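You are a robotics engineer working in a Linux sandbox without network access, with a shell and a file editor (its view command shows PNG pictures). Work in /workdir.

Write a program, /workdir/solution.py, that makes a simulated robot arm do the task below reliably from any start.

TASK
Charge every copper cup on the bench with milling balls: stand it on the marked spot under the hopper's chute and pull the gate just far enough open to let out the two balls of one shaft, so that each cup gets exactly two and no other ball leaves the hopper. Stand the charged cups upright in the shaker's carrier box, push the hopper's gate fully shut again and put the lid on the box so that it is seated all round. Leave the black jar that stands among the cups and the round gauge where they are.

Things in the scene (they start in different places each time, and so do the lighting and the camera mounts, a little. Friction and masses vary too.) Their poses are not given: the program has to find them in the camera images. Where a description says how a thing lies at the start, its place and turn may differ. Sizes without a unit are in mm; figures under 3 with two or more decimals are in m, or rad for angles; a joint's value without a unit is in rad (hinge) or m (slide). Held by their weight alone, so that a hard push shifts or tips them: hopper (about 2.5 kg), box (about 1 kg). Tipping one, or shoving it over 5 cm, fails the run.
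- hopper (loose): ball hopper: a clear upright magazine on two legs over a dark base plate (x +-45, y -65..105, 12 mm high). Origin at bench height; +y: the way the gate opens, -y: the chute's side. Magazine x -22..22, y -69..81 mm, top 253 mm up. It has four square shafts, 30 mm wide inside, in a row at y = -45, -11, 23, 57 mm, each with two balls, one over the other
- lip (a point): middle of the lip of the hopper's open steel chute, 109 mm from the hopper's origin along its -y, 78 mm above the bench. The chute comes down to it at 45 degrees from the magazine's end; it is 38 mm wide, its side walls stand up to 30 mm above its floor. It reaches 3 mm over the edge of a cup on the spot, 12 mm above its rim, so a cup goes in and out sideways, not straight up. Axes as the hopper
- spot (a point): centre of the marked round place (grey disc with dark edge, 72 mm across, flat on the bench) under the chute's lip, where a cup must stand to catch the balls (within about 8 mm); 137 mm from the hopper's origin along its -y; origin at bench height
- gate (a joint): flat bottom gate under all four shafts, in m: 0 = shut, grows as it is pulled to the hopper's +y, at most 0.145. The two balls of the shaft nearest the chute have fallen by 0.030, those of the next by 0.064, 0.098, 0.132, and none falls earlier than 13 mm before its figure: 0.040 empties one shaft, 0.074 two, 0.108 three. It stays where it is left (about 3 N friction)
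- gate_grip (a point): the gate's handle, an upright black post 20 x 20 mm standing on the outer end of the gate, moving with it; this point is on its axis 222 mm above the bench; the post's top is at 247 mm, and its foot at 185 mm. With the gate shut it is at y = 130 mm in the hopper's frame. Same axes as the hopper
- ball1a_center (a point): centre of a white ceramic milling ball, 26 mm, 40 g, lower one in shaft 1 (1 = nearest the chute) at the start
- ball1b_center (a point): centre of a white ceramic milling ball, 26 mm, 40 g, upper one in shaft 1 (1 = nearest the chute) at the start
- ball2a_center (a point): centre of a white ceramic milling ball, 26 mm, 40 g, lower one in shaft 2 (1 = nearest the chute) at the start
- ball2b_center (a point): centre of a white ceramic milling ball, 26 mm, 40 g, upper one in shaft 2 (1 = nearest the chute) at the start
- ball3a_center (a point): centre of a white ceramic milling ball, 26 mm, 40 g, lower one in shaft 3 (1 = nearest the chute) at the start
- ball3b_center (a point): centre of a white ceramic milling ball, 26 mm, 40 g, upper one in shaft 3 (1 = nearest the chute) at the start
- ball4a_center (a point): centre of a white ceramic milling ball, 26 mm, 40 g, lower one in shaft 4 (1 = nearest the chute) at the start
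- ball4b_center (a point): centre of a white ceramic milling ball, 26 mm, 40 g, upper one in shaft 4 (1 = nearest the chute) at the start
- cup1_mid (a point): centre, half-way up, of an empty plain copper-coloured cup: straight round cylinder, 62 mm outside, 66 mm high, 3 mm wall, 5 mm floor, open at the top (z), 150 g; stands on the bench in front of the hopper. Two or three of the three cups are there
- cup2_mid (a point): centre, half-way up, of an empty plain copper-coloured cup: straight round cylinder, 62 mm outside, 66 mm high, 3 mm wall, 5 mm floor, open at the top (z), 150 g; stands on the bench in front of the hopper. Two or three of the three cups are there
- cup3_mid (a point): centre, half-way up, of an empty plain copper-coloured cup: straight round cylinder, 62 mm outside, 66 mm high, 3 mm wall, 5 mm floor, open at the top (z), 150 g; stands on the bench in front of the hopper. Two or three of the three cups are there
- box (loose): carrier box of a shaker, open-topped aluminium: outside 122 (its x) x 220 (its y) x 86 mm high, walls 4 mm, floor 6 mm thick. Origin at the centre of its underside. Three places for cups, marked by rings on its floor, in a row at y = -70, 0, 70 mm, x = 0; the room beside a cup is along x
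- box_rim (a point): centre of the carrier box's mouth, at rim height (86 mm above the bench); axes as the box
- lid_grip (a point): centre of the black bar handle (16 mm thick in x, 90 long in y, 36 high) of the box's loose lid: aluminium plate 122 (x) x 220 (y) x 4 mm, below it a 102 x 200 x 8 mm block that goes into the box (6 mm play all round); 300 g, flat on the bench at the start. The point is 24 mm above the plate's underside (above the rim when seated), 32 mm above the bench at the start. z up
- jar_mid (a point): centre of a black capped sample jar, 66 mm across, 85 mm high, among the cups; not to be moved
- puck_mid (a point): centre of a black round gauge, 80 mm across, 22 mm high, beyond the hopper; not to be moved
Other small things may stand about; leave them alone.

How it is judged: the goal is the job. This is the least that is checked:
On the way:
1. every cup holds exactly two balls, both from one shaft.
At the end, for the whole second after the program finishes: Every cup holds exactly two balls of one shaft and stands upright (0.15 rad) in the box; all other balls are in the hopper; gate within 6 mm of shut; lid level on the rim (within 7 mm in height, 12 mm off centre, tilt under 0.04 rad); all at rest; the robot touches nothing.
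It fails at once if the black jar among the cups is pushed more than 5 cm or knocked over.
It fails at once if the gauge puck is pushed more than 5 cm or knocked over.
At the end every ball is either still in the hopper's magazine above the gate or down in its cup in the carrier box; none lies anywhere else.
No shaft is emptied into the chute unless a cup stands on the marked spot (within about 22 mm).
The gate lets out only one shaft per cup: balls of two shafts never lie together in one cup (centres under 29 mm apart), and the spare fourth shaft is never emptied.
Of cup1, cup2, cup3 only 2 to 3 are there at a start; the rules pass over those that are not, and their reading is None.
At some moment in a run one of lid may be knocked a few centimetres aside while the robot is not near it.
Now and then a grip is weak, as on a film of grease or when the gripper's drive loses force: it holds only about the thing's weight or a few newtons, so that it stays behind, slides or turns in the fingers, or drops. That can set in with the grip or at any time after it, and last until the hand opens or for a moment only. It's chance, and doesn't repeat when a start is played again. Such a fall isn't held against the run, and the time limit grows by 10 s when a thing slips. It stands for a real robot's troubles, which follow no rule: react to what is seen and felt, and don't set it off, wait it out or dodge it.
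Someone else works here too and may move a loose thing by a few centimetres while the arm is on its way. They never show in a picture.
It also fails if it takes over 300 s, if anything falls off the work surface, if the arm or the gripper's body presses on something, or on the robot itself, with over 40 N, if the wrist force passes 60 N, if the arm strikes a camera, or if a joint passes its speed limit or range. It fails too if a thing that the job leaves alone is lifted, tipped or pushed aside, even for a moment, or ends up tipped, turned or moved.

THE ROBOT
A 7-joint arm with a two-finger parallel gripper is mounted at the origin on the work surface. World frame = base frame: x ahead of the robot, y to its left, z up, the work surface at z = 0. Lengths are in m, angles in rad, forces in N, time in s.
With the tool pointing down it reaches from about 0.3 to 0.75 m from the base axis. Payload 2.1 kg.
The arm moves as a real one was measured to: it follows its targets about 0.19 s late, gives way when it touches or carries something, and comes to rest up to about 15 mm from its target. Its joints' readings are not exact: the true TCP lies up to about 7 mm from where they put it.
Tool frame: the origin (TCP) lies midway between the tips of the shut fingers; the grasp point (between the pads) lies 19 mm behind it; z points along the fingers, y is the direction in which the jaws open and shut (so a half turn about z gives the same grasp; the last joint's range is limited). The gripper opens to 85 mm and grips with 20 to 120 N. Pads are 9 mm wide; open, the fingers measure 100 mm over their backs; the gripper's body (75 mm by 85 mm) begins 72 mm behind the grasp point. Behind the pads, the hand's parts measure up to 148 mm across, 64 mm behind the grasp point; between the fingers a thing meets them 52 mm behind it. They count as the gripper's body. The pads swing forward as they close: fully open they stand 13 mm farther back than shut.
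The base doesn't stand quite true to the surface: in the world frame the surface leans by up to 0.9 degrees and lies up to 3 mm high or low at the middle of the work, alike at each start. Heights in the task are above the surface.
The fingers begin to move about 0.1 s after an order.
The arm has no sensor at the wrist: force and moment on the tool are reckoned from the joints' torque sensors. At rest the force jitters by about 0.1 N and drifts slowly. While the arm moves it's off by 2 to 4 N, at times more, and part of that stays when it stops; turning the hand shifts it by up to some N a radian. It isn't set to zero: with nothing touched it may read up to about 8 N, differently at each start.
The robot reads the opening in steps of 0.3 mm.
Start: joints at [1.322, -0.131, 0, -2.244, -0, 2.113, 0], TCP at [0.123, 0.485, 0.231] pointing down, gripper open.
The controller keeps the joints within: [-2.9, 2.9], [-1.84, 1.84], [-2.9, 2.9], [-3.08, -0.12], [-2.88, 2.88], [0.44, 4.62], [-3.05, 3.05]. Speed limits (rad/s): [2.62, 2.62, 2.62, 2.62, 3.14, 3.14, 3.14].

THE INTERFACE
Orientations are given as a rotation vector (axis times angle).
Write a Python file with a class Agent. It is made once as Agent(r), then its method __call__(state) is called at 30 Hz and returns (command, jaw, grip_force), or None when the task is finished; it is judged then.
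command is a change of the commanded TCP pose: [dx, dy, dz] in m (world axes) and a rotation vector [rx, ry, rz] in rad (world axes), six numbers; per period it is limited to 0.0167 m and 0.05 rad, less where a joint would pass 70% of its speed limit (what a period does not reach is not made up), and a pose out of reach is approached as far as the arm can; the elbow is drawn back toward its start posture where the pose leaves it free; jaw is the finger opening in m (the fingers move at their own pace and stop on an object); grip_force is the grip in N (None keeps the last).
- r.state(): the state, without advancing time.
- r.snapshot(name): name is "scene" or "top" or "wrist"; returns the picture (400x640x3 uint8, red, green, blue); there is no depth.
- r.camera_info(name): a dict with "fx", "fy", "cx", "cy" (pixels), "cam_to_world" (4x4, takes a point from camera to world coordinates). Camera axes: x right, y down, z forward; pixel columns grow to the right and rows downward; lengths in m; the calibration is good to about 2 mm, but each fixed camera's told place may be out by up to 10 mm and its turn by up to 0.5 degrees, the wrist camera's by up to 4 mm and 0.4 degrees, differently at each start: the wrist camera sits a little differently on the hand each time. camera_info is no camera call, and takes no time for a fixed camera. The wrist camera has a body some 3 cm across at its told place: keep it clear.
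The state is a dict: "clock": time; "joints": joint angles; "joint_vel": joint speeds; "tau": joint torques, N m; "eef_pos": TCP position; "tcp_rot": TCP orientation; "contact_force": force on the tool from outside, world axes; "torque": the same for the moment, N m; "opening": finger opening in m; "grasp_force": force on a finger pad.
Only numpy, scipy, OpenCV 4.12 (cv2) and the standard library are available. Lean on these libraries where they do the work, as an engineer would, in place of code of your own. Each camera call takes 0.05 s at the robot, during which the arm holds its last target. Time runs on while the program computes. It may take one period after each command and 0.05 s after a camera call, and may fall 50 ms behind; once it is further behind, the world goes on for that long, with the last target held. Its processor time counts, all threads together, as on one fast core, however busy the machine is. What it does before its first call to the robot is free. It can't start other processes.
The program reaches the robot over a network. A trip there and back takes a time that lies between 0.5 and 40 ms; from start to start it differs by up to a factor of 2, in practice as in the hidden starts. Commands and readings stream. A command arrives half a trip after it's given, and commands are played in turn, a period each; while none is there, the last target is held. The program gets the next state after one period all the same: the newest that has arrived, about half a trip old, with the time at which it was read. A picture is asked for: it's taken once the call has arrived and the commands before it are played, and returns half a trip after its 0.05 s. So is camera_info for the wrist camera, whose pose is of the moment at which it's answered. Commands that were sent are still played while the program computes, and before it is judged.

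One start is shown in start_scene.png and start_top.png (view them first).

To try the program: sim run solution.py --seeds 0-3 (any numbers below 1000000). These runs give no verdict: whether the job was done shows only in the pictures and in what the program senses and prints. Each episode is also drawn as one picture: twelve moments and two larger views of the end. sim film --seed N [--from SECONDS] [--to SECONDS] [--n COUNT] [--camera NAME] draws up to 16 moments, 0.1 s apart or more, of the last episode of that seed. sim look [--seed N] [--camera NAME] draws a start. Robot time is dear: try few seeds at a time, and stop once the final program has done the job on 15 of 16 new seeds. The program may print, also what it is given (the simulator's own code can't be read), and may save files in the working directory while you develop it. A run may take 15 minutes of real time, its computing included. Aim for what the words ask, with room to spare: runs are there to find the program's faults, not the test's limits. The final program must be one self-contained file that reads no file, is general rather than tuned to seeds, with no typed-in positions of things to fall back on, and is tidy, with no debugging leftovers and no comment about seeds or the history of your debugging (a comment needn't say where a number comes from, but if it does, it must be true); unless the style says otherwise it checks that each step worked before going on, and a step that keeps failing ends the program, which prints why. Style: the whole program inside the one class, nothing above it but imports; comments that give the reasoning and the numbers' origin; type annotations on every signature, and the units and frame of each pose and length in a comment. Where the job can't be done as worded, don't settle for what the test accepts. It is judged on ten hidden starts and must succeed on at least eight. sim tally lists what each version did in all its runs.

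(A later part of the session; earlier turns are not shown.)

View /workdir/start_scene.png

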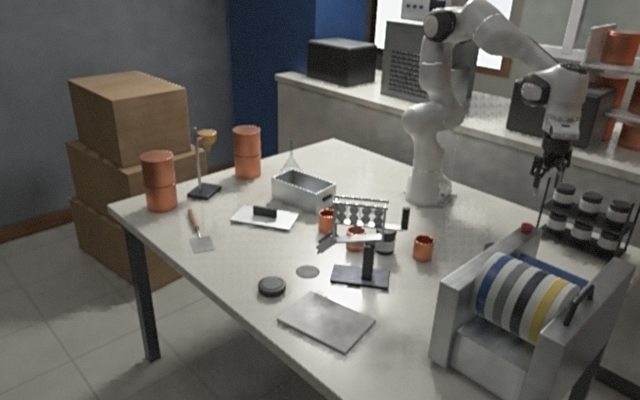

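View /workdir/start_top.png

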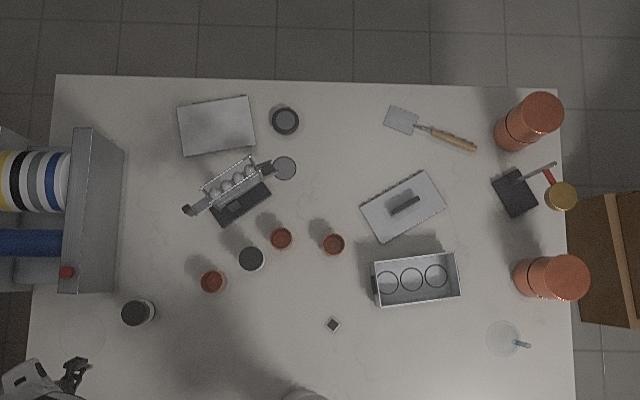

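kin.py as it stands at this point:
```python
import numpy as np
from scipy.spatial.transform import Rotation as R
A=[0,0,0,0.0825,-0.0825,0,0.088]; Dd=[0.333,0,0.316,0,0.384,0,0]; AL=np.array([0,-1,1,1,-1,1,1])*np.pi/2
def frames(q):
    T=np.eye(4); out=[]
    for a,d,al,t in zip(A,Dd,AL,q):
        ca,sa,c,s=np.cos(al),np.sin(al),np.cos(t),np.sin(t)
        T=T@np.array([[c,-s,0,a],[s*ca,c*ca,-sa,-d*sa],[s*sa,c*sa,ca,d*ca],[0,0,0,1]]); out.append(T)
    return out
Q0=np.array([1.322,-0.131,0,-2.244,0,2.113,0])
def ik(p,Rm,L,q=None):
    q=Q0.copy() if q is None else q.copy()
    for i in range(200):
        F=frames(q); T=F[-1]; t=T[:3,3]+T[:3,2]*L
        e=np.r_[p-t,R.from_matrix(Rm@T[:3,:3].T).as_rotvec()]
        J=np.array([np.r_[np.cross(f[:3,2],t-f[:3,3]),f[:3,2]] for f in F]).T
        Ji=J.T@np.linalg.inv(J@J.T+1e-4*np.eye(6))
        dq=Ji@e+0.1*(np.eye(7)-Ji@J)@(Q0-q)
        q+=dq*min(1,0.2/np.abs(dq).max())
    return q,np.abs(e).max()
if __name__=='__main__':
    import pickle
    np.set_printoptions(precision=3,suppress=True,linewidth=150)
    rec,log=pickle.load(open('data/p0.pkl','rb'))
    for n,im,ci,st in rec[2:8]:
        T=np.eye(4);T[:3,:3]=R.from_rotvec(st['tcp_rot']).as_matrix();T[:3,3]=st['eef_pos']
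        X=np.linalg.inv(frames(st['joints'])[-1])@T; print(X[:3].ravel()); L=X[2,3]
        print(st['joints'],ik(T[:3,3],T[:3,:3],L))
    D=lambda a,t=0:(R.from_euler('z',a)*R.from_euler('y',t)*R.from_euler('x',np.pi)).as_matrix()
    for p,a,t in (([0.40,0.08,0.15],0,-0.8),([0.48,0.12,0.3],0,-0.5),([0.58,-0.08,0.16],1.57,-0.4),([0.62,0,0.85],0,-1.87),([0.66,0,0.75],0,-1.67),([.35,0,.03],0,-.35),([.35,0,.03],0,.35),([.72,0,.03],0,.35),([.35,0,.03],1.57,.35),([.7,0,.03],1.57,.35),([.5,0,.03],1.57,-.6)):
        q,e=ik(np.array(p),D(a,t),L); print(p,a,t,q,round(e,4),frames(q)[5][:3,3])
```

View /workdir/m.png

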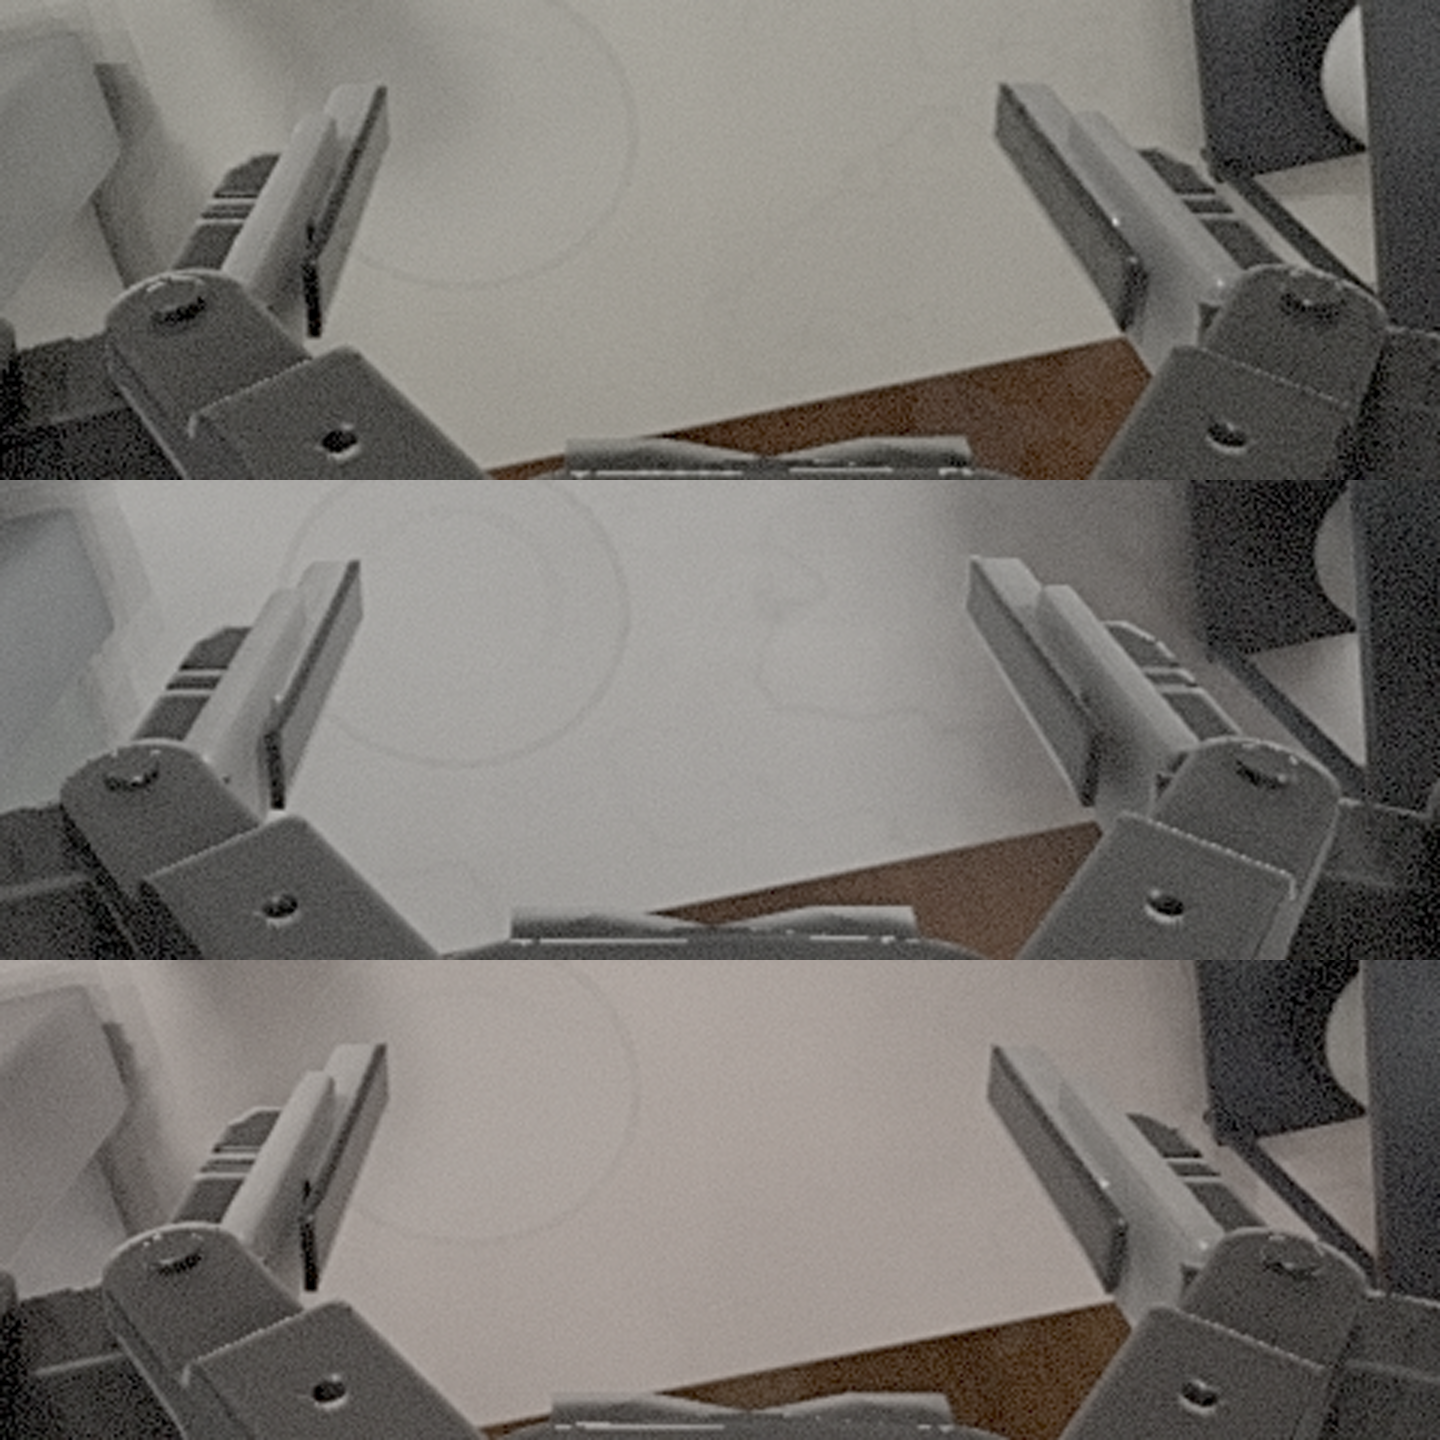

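```bash
cd /workdir; mkdir -p src; cat > src/a_head.py <<'E'
from dataclasses import dataclass, field, replace
from itertools import product
from typing import Any, Callable, Generator, Iterable, NamedTuple, Optional

import cv2
import numpy as np
from scipy.spatial.transform import Rotation


class Agent:
    """Charges the cups under the hopper, stands them in the carrier box, shuts gate and lid.

    Lengths are in m, angles in rad, forces in N. A "pose" is a 4x4 matrix from a thing's own
    frame to the world frame; the own frame of every thing has its origin at bench height under
    the thing and the axes that the task gives. A "stance" is (x, y, z, yaw, lean) of the tool:
    the TCP in the world frame, the heading of the tool's x axis, and the angle by which the hand
    leans from the vertical toward that heading (a turn about the jaws' axis).
    """

    class Failure(Exception):
        """A step that cannot be done, or that has kept failing."""

E
cat > src/b_vision.py <<'E'
    # ------------------------------------------------------------------ seeing

    class Part(NamedTuple):
        """A convex upright prism of a thing, in the thing's frame (m), and how it shows."""

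        outline: np.ndarray  # corners (n, 2), anticlockwise
        low: float
        high: float
        kind: str  # "dark" inside, "copper" inside, "edge" either way, dark "line", or "cover"
        on_gate: bool = False  # moves along y with the hopper's gate

    @dataclass
    class Thing:
        """What is known of one thing on the bench."""

        kind: str
        pose: np.ndarray  # own frame to world frame, m
        gate: float = 0.0  # m, the hopper only
        support: float = 0.0  # share of the outlines in sight that the last picture bore out

        @property
        def xy(self) -> np.ndarray:
            """Place of the origin, world frame, m."""
            return self.pose[:2, 3]

        @property
        def yaw(self) -> float:
            """Heading of the own x axis, world frame, rad."""
            return float(np.arctan2(self.pose[1, 0], self.pose[0, 0]))

        def at(self, x: float, y: float, z: float) -> np.ndarray:
            """A point of the own frame in the world frame, m."""
            return self.pose[:3, :3] @ (x, y, z) + self.pose[:3, 3]

    class View:
        """One picture with its camera, and the search for things' outlines in it."""

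        def __init__(self, image: np.ndarray, info: dict, camera: np.ndarray) -> None:
            """camera: pose of the camera in the world frame, m."""
            self.camera = camera
            self.focal = np.array([info["fx"], info["fy"]])
            self.centre = np.array([info["cx"], info["cy"]])
            self.rgb = cv2.GaussianBlur(image.astype(np.float32), (0, 0), 0.7)
            # The bench fills most of a picture, so the median colour gives the light's tint
            # and strength. Both maps are scaled to make a clear edge a step of about 1.
            light = np.median(self.rgb[::8, ::8].reshape(-1, 3), axis=0)
            self.rgb /= light
            self.grey = 2.5 * np.sqrt(self.rgb.mean(axis=2))
            self.copper = 3.0 * (self.rgb[..., 0] - self.rgb[..., 1])
            self.clear = np.ones(image.shape[:2], np.uint8)  # 0 where the hand is in the way

        def project(self, points: np.ndarray) -> np.ndarray:
            """Pixels of world points (m)."""
            local = (points - self.camera[:3, 3]) @ self.camera[:3, :3]
            return local[..., :2] / np.maximum(local[..., 2:], 0.02) * self.focal + self.centre

        def read(self, layer: np.ndarray, pixels: np.ndarray, outside: int = cv2.BORDER_REPLICATE
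                 ) -> np.ndarray:
            """A layer's values at a 2-D array of pixels."""
            return cv2.remap(layer, pixels.astype(np.float32), None, cv2.INTER_LINEAR,
                             borderMode=outside)

        def hide(self, mask: np.ndarray, points: np.ndarray) -> None:
            """Clears mask over the picture of a convex body given by world points (m)."""
            cv2.fillConvexPoly(mask, cv2.convexHull(self.project(points).astype(np.int32)), 0)

        def search(self, parts: list, centre: np.ndarray, reach: tuple, yaws: Iterable[float],
                   step: float) -> tuple:
            """Scores a thing's level outlines at every place of a grid, for each yaw.

            centre (world frame, m) is the middle of the grid at the height of the thing's
            origin; reach (m) its half-sizes. Each outline is sought in the picture as unwarped
            onto the outline's own height, where a move of the thing is a plain shift.
            Returns the best score of each place, its yaw, and the places (world frame, m).
            """
            parts = [p for p in parts if p.kind != "cover"]
            pad = int(max(np.linalg.norm(p.outline, axis=1).max() for p in parts) / step) + 2
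            half = np.round(np.array(reach) / step).astype(int)
            axes = [np.arange(-n - pad, n + pad + 1) * step for n in half]
            grid = np.stack(np.meshgrid(*axes, [0.0], indexing="ij"), axis=-1)[:, :, 0] + centre
            bins = 24
            samples, answers = [], {}
            for part in parts:
                points, normals = self.walk(part.outline, 2.5 * step)
                for z in {part.high, part.low if part.kind == "copper" else part.high}:
                    if (z, part.kind) not in answers:
                        answers[z, part.kind] = self.answer(grid + (0, 0, z), part.kind, bins)
                    samples.append((answers[z, part.kind], points, normals))
            nx, ny = 2 * half + 1
            best, best_yaw = np.full((nx, ny), -np.inf, np.float32), np.zeros((nx, ny))
            for yaw in yaws:
                turn = Rotation.from_euler("z", yaw).as_matrix()[:2, :2]
                score = np.zeros((nx, ny), np.float32)
                for answer, points, normals in samples:
                    shifts = np.round(points @ turn.T / step).astype(int) + pad
                    ways = np.round((normals + yaw) * bins / (2 * np.pi)).astype(int) % bins
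                    for (i, j), way in zip(shifts, ways):
                        score += answer[way, i:i + nx, j:j + ny]
                best_yaw[score > best] = yaw
                best = np.maximum(best, score)
            return best / sum(len(s[1]) for s in samples), best_yaw, grid[pad:-pad, pad:-pad]

        def answer(self, grid: np.ndarray, kind: str, bins: int) -> np.ndarray:
            """For each of bins outward directions, how well an outline of this kind fits at
            each grid point (world frame, m): 1 at best, and 0 on average in clutter."""
            pixels = self.project(grid)
            flat = self.read(-self.copper if kind == "copper" else self.grey, pixels)
            flat = cv2.GaussianBlur(flat, (0, 0), 0.7)
            if kind == "line":
                xx, yy, xy = (cv2.Sobel(flat, -1, dx, dy) for dx, dy in ((0, 2), (2, 0), (1, 1)))
                size, angle = cv2.cartToPolar(xx - yy, 2 * xy)
                size, angle = size * (xx + yy > 0) / 0.8, angle / 2
            else:
                size, angle = cv2.cartToPolar(cv2.Sobel(flat, -1, 0, 1), cv2.Sobel(flat, -1, 1, 0))
                size /= 0.5 if kind == "edge" else 1.5
            size = np.minimum(size, 1) * self.read(self.clear, pixels, cv2.BORDER_CONSTANT)
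            cos = np.cos(angle - np.arange(bins, dtype=np.float32)[:, None, None] * 2 * np.pi / bins)
            return size * (2 * cos * cos - 1 if kind in ("edge", "line") else cos * cos * cos)

        @staticmethod
        def walk(corners: np.ndarray, gap: float) -> tuple:
            """Points about gap apart round a polygon, and the outward direction (rad) at each.

            Gap and corners share a unit. Columns after the first two are carried along.
            """
            loop = np.vstack([corners, corners[:1]])
            sides = np.diff(loop[:, :2], axis=0)
            ends = np.r_[0, np.cumsum(np.linalg.norm(sides, axis=1))]
            count = int(np.clip(ends[-1] / gap, 8, 160))
            along = (np.arange(count) + 0.5) * ends[-1] / count
            side = sides[np.clip(np.searchsorted(ends, along) - 1, 0, len(sides) - 1)]
            points = np.column_stack([np.interp(along, ends, column) for column in loop.T])
            return points, np.arctan2(-side[:, 0], side[:, 1])

        def edges(self, thing: "Agent.Thing", parts: list, span: int) -> tuple:
            """Looks span pixels to either side of a thing's expected outlines for real ones.

            Returns, per sample in sight: its point (thing's frame, m), whether it rides on the
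            gate, its normal in the picture, and the pixel found (NaN if none).
            """
            mask, rows = self.clear.copy(), []
            steps = np.arange(-span - 3, span + 3.1, 0.5)
            for part in parts:  # listed from the top down, so that covers hide what follows
                corners = np.vstack([np.c_[part.outline, np.full(len(part.outline), z)]
                                     for z in (part.low, part.high)])
                corners[:, 1] += thing.gate * part.on_gate
                world = corners @ thing.pose[:3, :3].T + thing.pose[:3, 3]
                if part.kind == "cover":
                    self.hide(mask, world)
                    continue
                pixels = self.project(world)
                hull = cv2.convexHull(pixels.astype(np.float32), returnPoints=False)[:, 0]
                points, ways = self.walk(np.c_[pixels[hull], corners[hull]], 3.0)
                points, normals = points[:, 2:], np.c_[np.cos(ways), np.sin(ways)]
                pixels = self.project(points @ thing.pose[:3, :3].T + thing.pose[:3, 3])
                layer = -self.copper if part.kind == "copper" else self.grey
                cut = self.read(layer, pixels[:, None] + steps[:, None] * normals[:, None])
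                if part.kind == "line":
                    strength = np.minimum(cut[:, :-10], cut[:, 10:]) - cut[:, 5:-5]
                else:
                    strength = cut[:, 7:-3] - cut[:, 3:-7]
                    strength = 2 * np.abs(strength) if part.kind == "edge" else strength
                left, middle, right = strength[:, :-2], strength[:, 1:-1], strength[:, 2:]
                offsets = steps[6:-6]
                # Of the peaks, take the strongest, with a liking for the near ones.
                merit = ((middle >= left) & (middle >= right) & (middle > 0.12)) * np.minimum(
                    middle, 0.8) * (1 - 0.5 * np.abs(offsets) / span)
                pick = np.arange(len(points)), merit.argmax(axis=1)
                bend = np.minimum(left[pick] - 2 * middle[pick] + right[pick], -1e-6)
                shift = offsets[pick[1]] + 0.25 * (left[pick] - right[pick]) / bend
                found = pixels + np.where(merit[pick] > 0, shift, np.nan)[:, None] * normals
                seen = self.read(mask, pixels[None], cv2.BORDER_CONSTANT)[0] > 0
                rows.append(np.c_[points, np.full(len(points), part.on_gate), normals, found][seen])
            table = np.vstack(rows)
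            return table[:, :3], table[:, 3], table[:, 4:6], table[:, 6:]

        def fit(self, start: "Agent.Thing", parts: list, freedom: tuple,
                spans: tuple = (5, 3, 2)) -> "Agent.Thing":
            """Moves a thing until its outlines lie on the picture's (robust Gauss-Newton).

            freedom: how far start may be off (one sigma) along its own x, y, z (m), about
            them (rad), and in the gate (m).
            """
            def moved(change: np.ndarray) -> "Agent.Thing":
                shift = np.eye(4)
                shift[:3, :3] = Rotation.from_rotvec(change[3:6]).as_matrix()
                shift[:3, 3] = change[:3]
                return replace(start, pose=start.pose @ shift, gate=start.gate + change[6])

            change, prior = np.zeros(7), 1 / np.maximum(freedom, 1e-6) ** 2
            for span in spans:
                thing = moved(change)
                points, on_gate, normals, found = self.edges(thing, parts, span)
                in_sight, good = len(points), np.isfinite(found[:, 0])
                if good.sum() < 10:
                    return replace(start, support=0.0)
                points, on_gate, normals, found = (a[good] for a in (points, on_gate, normals, found))
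                points[:, 1] -= thing.gate * on_gate

                def misses(trial: np.ndarray) -> np.ndarray:
                    there = moved(trial)
                    own = points + np.outer(on_gate, (0, there.gate, 0))
                    pixels = self.project(own @ there.pose[:3, :3].T + there.pose[:3, 3])
                    return ((pixels - found) * normals).sum(axis=1)

                miss = misses(change)
                slope = np.column_stack([(misses(change + d) - miss) / 1e-5 for d in np.eye(7) * 1e-5])
                update = np.zeros(7)
                for _ in range(5):
                    # Neighbouring samples err alike, so each counts as a 2 pixel reading only.
                    weight = 0.25 / (1 + ((miss + slope @ update) / (0.35 * span)) ** 2) ** 2
                    update = -np.linalg.solve((slope.T * weight) @ slope + np.diag(prior),
                                              slope.T @ (weight * miss) + prior * change)
                change = change + update
            # A sliver of a thing fits anything, so fewer than 25 samples count as 25.
            support = (np.abs(misses(change)) < 1.2).sum() / max(in_sight, 25)
            return replace(moved(change), support=float(support))

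    @staticmethod
    def oblong(half_x: float, y0: float, y1: float, x: float = 0.0) -> np.ndarray:
        """Corners of a rectangle, m."""
        return np.array([(x - half_x, y0), (x + half_x, y0), (x + half_x, y1), (x - half_x, y1)])

    @staticmethod
    def circle(radius: float, y: float = 0.0, count: int = 40) -> np.ndarray:
        """Corners of a circle about (0, y), m."""
        angles = np.arange(count) * 2 * np.pi / count
        return np.c_[radius * np.cos(angles), y + radius * np.sin(angles)]

    @classmethod
    def make_looks(cls) -> dict:
        """The outlines of each kind of thing (own frame, m): the task's figures, and for the
        rings and the chute's cover figures read off wrist pictures."""
        part, oblong, circle = cls.Part, cls.oblong, cls.circle
        return {
            "hopper": [part(oblong(0.010, 0.120, 0.140), 0.185, 0.247, "dark", True),
                       part(oblong(0.024, -0.072, 0.084), 0.120, 0.255, "cover"),
                       part(oblong(0.022, -0.125, -0.069), 0.080, 0.115, "cover"),
                       part(oblong(0.017, 0.070, 0.140), 0.180, 0.186, "cover", True),
                       part(oblong(0.045, -0.065, 0.105), 0.0, 0.012, "dark"),
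                       part(circle(0.035, -0.137), 0.0, 0.0, "line")],
            "box": [part(oblong(0.061, -0.110, 0.110), 0.086, 0.086, "edge"),
                    part(oblong(0.057, -0.106, 0.106), 0.086, 0.086, "edge")]
            + [part(circle(0.032, y), 0.006, 0.006, "line") for y in (-0.07, 0.0, 0.07)],
            "lid": [part(oblong(0.008, -0.045, 0.045), 0.014, 0.050, "dark"),
                    part(oblong(0.061, -0.110, 0.110), 0.012, 0.012, "edge")],
            "cup": [part(circle(0.031), 0.0, 0.066, "copper")],
            "jar": [part(circle(0.033), 0.075, 0.085, "dark")],
            "puck": [part(circle(0.040), 0.0, 0.020, "dark")],
            # The pads' dark faces with the hand fully open, in the tool frame.
            "pads": [part(oblong(0.0045, y - 0.0006, y + 0.0006), -0.051, -0.013, "dark")
                     for y in (-0.0431, 0.0431)],
        }

E
cat > vt.py <<'E'
import numpy as np,cv2,pickle,time
from scipy.spatial.transform import Rotation as R
np.set_printoptions(precision=4,suppress=True,linewidth=170)
exec(open('src/a_head.py').read()+open('src/b_vision.py').read())
LK=Agent.make_looks()
def pose(p,yaw):
    T=np.eye(4);T[:3,:3]=R.from_euler('z',yaw).as_matrix();T[:3,3]=p;return T
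def draw(im,v,th,parts,col=(0,255,0),s=1):
    pts,g,n,f=v.edges(th,parts,2); px=v.project(pts@th.pose[:3,:3].T+th.pose[:3,3])
    for p,q in zip(px,f):
        ok=np.isfinite(q[0]) and np.linalg.norm(p-q)<1.2
        x,y=np.round((p+.5)*s-.5).astype(int); cv2.circle(im,(x,y),0 if s<2 else 1,col if ok else (0,0,255),-1)
def peak(sc,yw,gr):
    i=np.unravel_index(sc.argmax(),sc.shape); return sc[i],pose(gr[i],yw[i])
E
cat > t7.py <<'E'
from vt import *
rec,log=pickle.load(open('data/p0.pkl','rb')); ci=rec[2][2]
st=rec[2][3];T=np.eye(4);T[:3,:3]=R.from_rotvec(st['tcp_rot']).as_matrix();T[:3,3]=st['eef_pos']
M=np.linalg.inv(T)@ci['cam_to_world']; out=[];ims=[]
for s in range(30):
    im=cv2.imread(f'L/wrist{s}.png'); v=Agent.View(im[...,::-1],ci,M)
    c=[v.fit(Agent.Thing('pads',pose((x,y,0),0)),LK['pads'],(.005,.005,.003,0,0,0,0),(6,4,2,2)) for x in (-.002,.002) for y in (-.002,.002)]
    th=max(c,key=lambda t:t.support); out.append(th.pose[:3,3]*1e3); print(s,out[-1].round(2),np.round([t.support for t in c],2))
    o=cv2.resize(im,None,fx=3,fy=3);draw(o,v,th,LK['pads'],s=3);ims.append(o[740:1110,560:1560])
print(np.mean(out,0),np.std(out,0)); cv2.imwrite('m.png',np.vstack(ims[:4]))
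E
python3 t7.py
```

View /workdir/m.png

```text
0 [ 2.28 -0.77 -3.21] [0.31 0.41 0.63 0.4 ]
1 [ 0.53  2.87 -2.19] [0.29 0.51 0.29 0.5 ]
2 [ 2.66 -0.44 -1.72] [0.35 0.43 0.61 0.38]
3 [-0.02  0.53 -3.16] [0.27 0.41 0.3  0.52]
4 [ 2.68 -2.55  0.95] [0.32 0.4  0.45 0.39]
5 [-2.21 -0.49 -0.88] [0.49 0.49 0.47 0.42]
6 [ 0.21 -0.68 -3.78] [0.39 0.4  0.56 0.26]
7 [ 0.58  1.36 -3.17] [0.27 0.38 0.45 0.59]
8 [ 1.42  1.77 -2.74] [0.35 0.46 0.3  0.47]
9 [-0.77 -1.43 -3.26] [0.67 0.36 0.62 0.43]
10 [ 2.34  3.07 -0.69] [0.22 0.38 0.34 0.56]
11 [ 2.66 -1.03 -1.15] [0.36 0.43 0.66 0.42]
12 [-0.91  1.08 -1.39] [0.34 0.53 0.21 0.53]
13 [-0.51 -1.81 -4.01] [0.65 0.42 0.66 0.4 ]
14 [ 1.87 -0.44 -2.69] [0.3  0.43 0.66 0.44]
15 [2.11 2.17 0.61] [0.33 0.39 0.38 0.44]
16 [ 2.58  1.16 -2.85] [0.24 0.42 0.23 0.53]
17 [-2.11  1.39 -2.37] [0.26 0.48 0.42 0.42]
18 [ 1.94 -0.35 -4.29] [0.29 0.42 0.65 0.39]
19 [ 1.28  2.66 -1.65] [0.36 0.56 0.37 0.6 ]
20 [2.36 1.36 0.37] [0.3  0.4  0.29 0.4 ]
21 [-2.04  0.13 -3.17] [0.51 0.21 0.43 0.43]
22 [ 1.41 -0.04 -1.14] [0.37 0.44 0.58 0.62]
23 [ 1.19  0.16 -0.9 ] [0.26 0.44 0.44 0.51]
24 [-3.14  3.62 -1.38] [0.34 0.55 0.47 0.4 ]
25 [ 1.74  3.15 -2.66] [0.32 0.5  0.32 0.58]
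26 [ 3.49  1.39 -2.14] [0.33 0.33 0.35 0.62]
27 [ 0.17 -2.06 -1.3 ] [0.52 0.36 0.51 0.19]
28 [-1.51  2.08 -1.08] [0.25 0.57 0.48 0.55]
29 [ 2.17  0.13 -3.76] [0.29 0.44 0.56 0.41]
[ 0.8147  0.6    -2.0265] [1.7415 1.617  1.3435]
```

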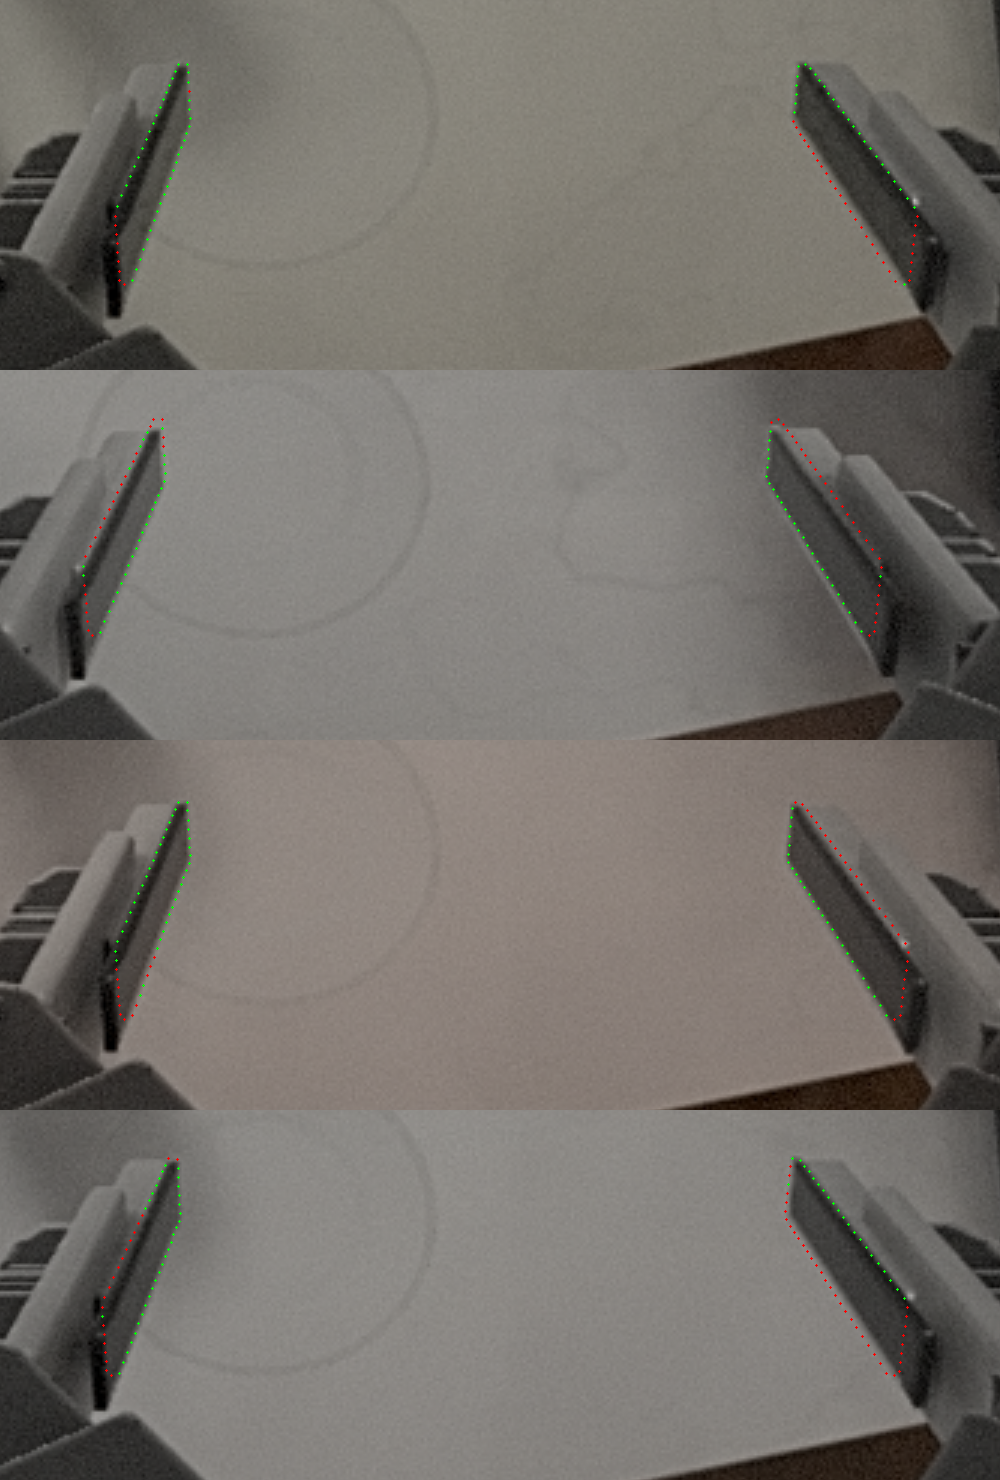

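```bash
cd /workdir; sed -i 's/self.grey = 2.5 \* np.sqrt(self.rgb.mean(axis=2))/self.grey = 1.6 * self.rgb.mean(axis=2)/' src/b_vision.py; cat > t7.py <<'E'
from vt import *
import itertools
rec,log=pickle.load(open('data/p0.pkl','rb')); ci=rec[2][2]
st=rec[2][3];T=np.eye(4);T[:3,:3]=R.from_rotvec(st['tcp_rot']).as_matrix();T[:3,3]=st['eef_pos']
M=np.linalg.inv(T)@ci['cam_to_world']
V=[Agent.View(cv2.imread(f'L/wrist{s}.png')[...,::-1],ci,M) for s in range(30)]
for hw,t,ln in itertools.product((.0037,.004,.0043),(.0006,.001),(.038,.042,.044)):
  parts=[Agent.Part(Agent.oblong(hw,y-t/2,y+t/2),-.013-ln,-.013,'dark') for y in (-.0427-t/2,.0427+t/2)]
  out=[]
  for v in V:
    c=[v.fit(Agent.Thing('pads',pose((x,y,-.001),0)),parts,(.005,.005,.003,0,0,0,0),(6,4,2,2)) for x in (-.002,.002) for y in (-.002,.002)]
    th=max(c,key=lambda t:t.support); out.append(np.r_[th.pose[:3,3]*1e3,th.support])
  print(hw,t,ln,np.mean(out,0).round(2),np.std(out,0).round(2),np.min(out,0).round(2),np.max(out,0).round(2))
E
python3 t7.py
cat > t8.py <<'E'
from vt import *
import sys
rec,log=pickle.load(open('data/p0.pkl','rb')); ci=rec[0][2]
ims=[]
for s in range(int(sys.argv[1]),int(sys.argv[2])):
    im=cv2.imread(f'L/top{s}.png'); t0=time.time(); v=Agent.View(im[...,::-1],ci,ci['cam_to_world']); o=cv2.resize(im,None,fx=2,fy=2); txt=''
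    for k,yaws,n in (('hopper',np.arange(-1.2,1.2,.05),1),('box',np.arange(-1.57,1.57,.05),1),('lid',np.arange(-1.57,1.57,.05),1),('cup',[0],4),('jar',[0],3),('puck',[0],2)):
        sc,yw,gr=v.search(LK[k],np.array([.55,-.0,0]),(.33,.5),yaws,.003); txt+=' '+k
        for i in range(n):
            b,P=peak(sc,yw,gr); sc[np.linalg.norm(gr[...,:2]-P[:2,3],axis=-1)<.05]=-1
            th=v.fit(Agent.Thing(k,P),LK[k],(.005,.005,0,0,0,.05,0),(2,2)); txt+=' %.2f/%.2f'%(b,th.support)
            if n==1 or b>.4: draw(o,v,th,LK[k],s=2,col={'jar':(255,255,0),'puck':(255,0,255)}.get(k,(0,255,0)))
        if n==1: txt+=' (%.2f)'%sc.max()
    print(s,txt,'%.1fs'%(time.time()-t0)); o=o[160:680,240:1060]; cv2.putText(o,str(s),(5,25),0,1,(0,255,255),2); ims.append(o)
cv2.imwrite('m.png',np.vstack([np.hstack(ims[i:i+2]) for i in range(0,6,2)]))
E
python3 t8.py 0 36
```

View /workdir/m.png

```text
0.0037 0.0006 0.038 [ 0.04  0.56 -2.14  0.5 ] [1.68 1.67 1.29 0.04] [-3.31 -2.12 -5.34  0.43] [2.79 4.07 0.09 0.65]
0.0037 0.0006 0.042 [ 0.13  0.56 -2.8   0.5 ] [1.82 1.58 1.04 0.05] [-3.57 -1.95 -5.5   0.41] [ 2.82  4.08 -0.21  0.63]
0.0037 0.0006 0.044 [ 0.03  0.67 -3.06  0.56] [1.79 1.65 1.4  0.05] [-4.14 -2.21 -5.12  0.48] [ 2.64  4.1  -0.01  0.74]
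0.0037 0.001 0.038 [ 0.5   0.58 -2.27  0.74] [1.71 1.59 1.32 0.08] [-2.86 -2.1  -4.85  0.55] [ 3.14  4.08 -0.01  0.88]
0.0037 0.001 0.042 [ 0.53  0.61 -2.73  0.75] [1.66 1.58 0.97 0.08] [-2.88 -2.08 -5.55  0.56] [ 3.05  4.08 -0.56  0.87]
0.0037 0.001 0.044 [ 0.55  0.64 -2.58  0.82] [1.75 1.55 1.5  0.07] [-2.92 -2.07 -5.03  0.61] [3.59 4.09 0.91 0.95]
0.004 0.0006 0.038 [ 0.26  0.61 -2.41  0.73] [1.71 1.58 1.28 0.08] [-3.37 -2.   -4.44  0.52] [ 3.26  4.07 -0.09  0.85]
0.004 0.0006 0.042 [ 0.16  0.5  -2.7   0.71] [2.04 1.43 1.24 0.07] [-5.29 -1.97 -6.2   0.53] [ 3.15  3.11 -0.35  0.83]
0.004 0.0006 0.044 [ 0.04  0.71 -3.08  0.78] [1.69 1.58 1.4  0.08] [-3.36 -1.96 -5.24  0.59] [2.8  4.11 0.06 0.93]
0.004 0.001 0.038 [ 0.54  0.6  -2.3   0.85] [1.71 1.56 1.24 0.02] [-3.13 -2.09 -4.51  0.79] [ 3.2   4.09 -0.26  0.88]
0.004 0.001 0.042 [ 0.55  0.6  -2.9   0.86] [1.71 1.56 0.98 0.02] [-3.13 -2.07 -5.36  0.83] [ 3.19  4.09 -1.45  0.91]
0.004 0.001 0.044 [ 0.54  0.62 -2.57  0.95] [1.71 1.56 1.53 0.02] [-3.14 -2.07 -5.31  0.9 ] [3.22 4.1  0.69 0.98]
0.0043 0.0006 0.038 [ 0.26  0.62 -2.27  0.83] [1.71 1.56 1.16 0.04] [-3.42 -2.04 -4.07  0.72] [ 2.97  4.1  -0.12  0.86]
0.0043 0.0006 0.042 [ 0.25  0.63 -2.91  0.83] [1.71 1.55 1.08 0.04] [-3.41 -1.99 -5.64  0.7 ] [ 2.92  4.1  -0.54  0.88]
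0.0043 0.0006 0.044 [ 0.2   0.68 -3.21  0.91] [1.69 1.54 1.31 0.05] [-3.45 -1.97 -5.44  0.78] [ 2.86  4.18 -1.06  0.98]
0.0043 0.001 0.038 [ 0.54  0.62 -2.47  0.84] [1.71 1.57 1.29 0.04] [-3.11 -2.09 -4.68  0.66] [ 3.2   4.06 -0.07  0.86]
0.0043 0.001 0.042 [ 0.55  0.63 -3.22  0.86] [1.71 1.55 1.1  0.03] [-3.13 -2.05 -5.43  0.74] [ 3.26  4.07 -0.85  0.91]
0.0043 0.001 0.044 [ 0.57  0.63 -2.64  0.94] [1.71 1.56 1.46 0.05] [-3.14 -2.06 -5.25  0.74] [ 3.27  4.06 -0.2   0.99]
0  hopper 0.46/0.71 (0.36) box 0.83/0.75 (0.53) lid 0.81/0.93 (0.66) cup 0.67/0.84 0.50/0.89 0.09/0.00 0.08/0.00 jar 0.96/1.00 0.94/0.86 0.83/0.69 puck 0.93/0.87 0.68/0.30 1.2s
1  hopper 0.42/0.61 (0.42) box 0.71/0.81 (0.54) lid 0.81/0.93 (0.67) cup 0.82/0.60 0.78/0.56 0.11/0.00 0.10/0.00 jar 0.97/1.00 0.97/0.96 0.70/0.65 puck 0.98/0.80 0.58/0.37 0.9s
2  hopper 0.47/0.64 (0.31) box 0.67/0.67 (0.54) lid 0.70/0.75 (0.59) cup 0.55/0.48 0.51/0.56 0.08/0.00 0.08/0.00 jar 0.97/0.96 0.94/0.88 0.85/0.92 puck 0.97/0.69 0.58/0.30 0.8s
3  hopper 0.49/0.52 (0.32) box 0.70/0.77 (0.51) lid 0.76/0.70 (0.65) cup 0.68/0.64 0.67/0.44 0.54/0.58 0.10/0.00 jar 0.97/0.81 0.95/0.92 0.78/0.73 puck 0.98/0.79 0.62/0.40 1.0s
4  hopper 0.50/0.70 (0.32) box 0.75/0.78 (0.52) lid 0.85/0.79 (0.68) cup 0.63/0.60 0.62/0.44 0.56/0.48 0.11/0.00 jar 0.98/0.89 0.96/1.00 0.86/0.92 puck 0.97/0.66 0.58/0.36 0.9s
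5  hopper 0.51/0.68 (0.31) box 0.77/0.76 (0.60) lid 0.82/0.82 (0.63) cup 0.68/0.52 0.68/0.50 0.12/0.00 0.09/0.00 jar 0.98/1.00 0.97/0.93 0.84/0.92 puck 0.97/0.97 0.67/0.45 1.0s
6  hopper 0.43/0.71 (0.32) box 0.74/0.70 (0.54) lid 0.77/0.96 (0.69) cup 0.51/0.88 0.37/0.78 0.08/0.00 0.07/0.00 jar 0.97/0.89 0.94/1.00 0.69/0.73 puck 0.89/0.90 0.70/0.36 1.0s
7  hopper 0.51/0.85 (0.34) box 0.76/0.73 (0.53) lid 0.82/0.82 (0.66) cup 0.47/0.64 0.37/0.75 0.09/0.00 0.07/0.00 jar 0.96/0.96 0.95/1.00 0.80/0.38 puck 0.97/0.80 0.60/0.33 1.1s
8  hopper 0.45/0.57 (0.37) box 0.76/0.68 (0.53) lid 0.69/0.76 (0.66) cup 0.57/0.68 0.54/0.60 0.42/0.66 0.09/0.00 jar 0.98/1.00 0.96/1.00 0.91/0.96 puck 0.96/0.80 0.65/0.27 1.0s
9  hopper 0.55/0.72 (0.33) box 0.80/0.76 (0.57) lid 0.80/0.66 (0.68) cup 0.64/0.52 0.56/0.56 0.51/0.64 0.12/0.00 jar 0.98/1.00 0.95/0.96 0.85/0.96 puck 0.92/0.63 0.60/0.42 0.9s
10  hopper 0.45/0.64 (0.32) box 0.70/0.65 (0.46) lid 0.79/0.94 (0.70) cup 0.57/0.64 0.51/0.68 0.48/0.62 0.12/0.00 jar 0.97/1.00 0.83/0.96 0.76/0.81 puck 0.93/0.93 0.52/0.37 1.0s
11  hopper 0.47/0.56 (0.33) box 0.74/0.74 (0.61) lid 0.86/0.93 (0.59) cup 0.57/0.56 0.56/0.58 0.10/0.00 0.09/0.00 jar 0.98/0.89 0.96/0.92 0.90/1.00 puck 0.97/0.73 0.61/0.57 1.1s
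12  hopper 0.41/0.46 (0.38) box 0.81/0.79 (0.52) lid 0.80/0.75 (0.69) cup 0.72/0.68 0.68/0.62 0.67/0.60 0.10/0.00 jar 0.95/0.93 0.95/0.96 0.79/0.88 puck 0.98/0.97 0.65/0.32 1.0s
13  hopper 0.49/0.37 (0.38) box 0.78/0.75 (0.47) lid 0.70/0.75 (0.66) cup 0.60/0.60 0.59/0.72 0.49/0.67 0.10/0.00 jar 0.99/0.93 0.97/0.96 0.81/0.92 puck 0.93/0.93 0.60/0.39 1.1s
14  hopper 0.48/0.56 (0.36) box 0.77/0.78 (0.54) lid 0.83/0.92 (0.67) cup 0.64/0.60 0.58/0.58 0.53/0.62 0.09/0.00 jar 0.99/1.00 0.98/0.96 0.79/0.92 puck 0.97/0.93 0.66/0.28 1.3s
15  hopper 0.58/0.66 (0.32) box 0.78/0.77 (0.54) lid 0.82/0.87 (0.66) cup 0.62/1.00 0.49/0.81 0.44/0.75 0.09/0.00 jar 0.96/0.89 0.96/0.92 0.89/1.00 puck 0.97/0.83 0.58/0.44 1.1s
16  hopper 0.50/0.63 (0.38) box 0.81/0.75 (0.51) lid 0.74/0.77 (0.60) cup 0.79/0.52 0.72/0.40 0.61/0.71 0.10/0.00 jar 0.97/1.00 0.96/0.86 0.84/0.63 puck 0.98/0.73 0.63/0.36 1.3s
17  hopper 0.40/0.81 (0.35) box 0.73/0.74 (0.55) lid 0.81/0.95 (0.65) cup 0.33/0.68 0.30/0.81 0.25/0.44 0.07/0.00 jar 0.93/0.93 0.91/1.00 0.74/0.88 puck 0.84/0.90 0.59/0.30 1.2s
18  hopper 0.52/0.38 (0.40) box 0.75/0.80 (0.51) lid 0.69/0.87 (0.65) cup 0.71/0.44 0.59/0.54 0.10/0.00 0.08/0.00 jar 0.99/0.96 0.98/0.96 0.89/0.96 puck 0.96/0.97 0.69/0.44 1.1s
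19  hopper 0.39/0.60 (0.28) box 0.75/0.79 (0.53) lid 0.79/0.77 (0.61) cup 0.51/0.72 0.43/0.52 0.26/0.68 0.10/0.00 jar 0.94/0.93 0.83/0.92 0.83/0.89 puck 0.94/0.77 0.57/0.30 0.9s
20  hopper 0.59/0.65 (0.36) box 0.71/0.71 (0.56) lid 0.76/0.78 (0.70) cup 0.61/0.64 0.45/0.92 0.06/0.00 0.05/0.00 jar 0.97/1.00 0.96/0.93 0.87/0.92 puck 0.97/0.76 0.61/0.33 0.9s
21  hopper 0.51/0.74 (0.36) box 0.83/0.68 (0.59) lid 0.74/0.81 (0.69) cup 0.58/0.88 0.55/0.92 0.47/0.89 0.09/0.00 jar 0.95/1.00 0.92/0.79 0.77/0.92 puck 0.90/0.83 0.64/0.33 1.1s
22  hopper 0.44/0.69 (0.32) box 0.81/0.83 (0.53) lid 0.88/0.95 (0.66) cup 0.55/0.69 0.54/0.68 0.51/0.69 0.09/0.00 jar 0.96/1.00 0.94/0.86 0.70/0.65 puck 0.91/0.93 0.63/0.33 0.9s
23  hopper 0.44/0.65 (0.30) box 0.69/0.71 (0.53) lid 0.79/0.86 (0.69) cup 0.68/0.63 0.67/0.62 0.61/0.82 0.09/0.00 jar 0.97/0.92 0.96/0.82 0.92/0.96 puck 0.97/0.72 0.54/0.37 1.2s
24  hopper 0.51/0.38 (0.37) box 0.76/0.80 (0.53) lid 0.78/0.77 (0.66) cup 0.49/0.81 0.36/0.88 0.09/0.00 0.07/0.00 jar 0.98/0.93 0.94/1.00 0.84/1.00 puck 0.97/0.93 0.62/0.30 0.9s
25  hopper 0.44/0.63 (0.33) box 0.78/0.71 (0.44) lid 0.76/0.80 (0.64) cup 0.48/0.48 0.45/0.77 0.40/0.56 0.11/0.00 jar 0.96/0.85 0.92/0.93 0.75/0.65 puck 0.92/0.77 0.53/0.44 1.3s
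26  hopper 0.44/0.63 (0.36) box 0.64/0.74 (0.51) lid 0.67/0.72 (0.59) cup 0.55/0.60 0.53/0.68 0.46/0.59 0.10/0.00 jar 0.98/0.89 0.97/1.00 0.77/0.73 puck 0.97/0.73 0.59/0.25 1.2s
27  hopper 0.44/0.69 (0.33) box 0.80/0.69 (0.48) lid 0.72/0.62 (0.69) cup 0.66/0.68 0.56/0.57 0.56/0.62 0.08/0.00 jar 0.95/0.85 0.94/0.89 0.93/0.96 puck 0.98/0.72 0.56/0.33 1.0s
28  hopper 0.52/0.74 (0.37) box 0.72/0.80 (0.54) lid 0.77/0.78 (0.68) cup 0.59/0.52 0.54/0.54 0.50/0.42 0.06/0.00 jar 0.96/0.85 0.96/0.96 0.87/0.92 puck 0.94/0.80 0.57/0.36 1.0s
29  hopper 0.52/0.67 (0.34) box 0.75/0.78 (0.51) lid 0.78/0.89 (0.60) cup 0.55/0.64 0.55/0.68 0.50/0.73 0.09/0.00 jar 0.97/0.96 0.95/0.89 0.84/0.69 puck 0.97/0.86 0.60/0.40 0.9s
30  hopper 0.43/0.77 (0.39) box 0.81/0.69 (0.53) lid 0.74/0.87 (0.63) cup 0.63/0.80 0.34/0.00 0.11/0.00 0.10/0.00 jar 0.97/1.00 0.93/0.82 0.65/0.50 puck 0.98/1.00 0.59/0.30 1.0s
31  hopper 0.49/0.66 (0.33) box 0.72/0.71 (0.56) lid 0.73/0.71 (0.64) cup 0.61/0.60 0.60/0.62 0.50/0.52 0.08/0.00 jar 0.97/0.96 0.95/0.93 0.85/0.92 puck 0.94/0.69 0.55/0.33 1.0s
32  hopper 0.59/0.69 (0.39) box 0.74/0.77 (0.60) lid 0.84/0.95 (0.64) cup 0.57/0.44 0.55/0.62 0.07/0.00 0.07/0.00 jar 0.97/0.82 0.80/0.88 0.79/0.62 puck 0.97/1.00 0.64/0.30 0.9s
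33  hopper 0.49/0.77 (0.37) box 0.80/0.76 (0.53) lid 0.74/0.98 (0.60) cup 0.58/0.64 0.54/0.68 0.53/0.73 0.10/0.00 jar 0.96/1.00 0.95/0.86 0.94/1.00 puck 0.97/1.00 0.70/0.47 1.3s
34  hopper 0.50/0.51 (0.39) box 0.71/0.73 (0.55) lid 0.79/0.75 (0.69) cup 0.34/0.65 0.31/0.78 0.26/0.54 0.09/0.00 jar 0.93/1.00 0.88/1.00 0.85/0.65 puck 0.90/0.69 0.59/0.39 0.9s
35  hopper 0.47/0.81 (0.32) box 0.65/0.76 (0.43) lid 0.73/0.95 (0.49) cup 0.46/0.84 0.39/0.68 0.38/0.85 0.07/0.00 jar 0.96/1.00 0.95/0.96 0.77/0.84 puck 0.88/0.97 0.64/0.30 1.0s
```

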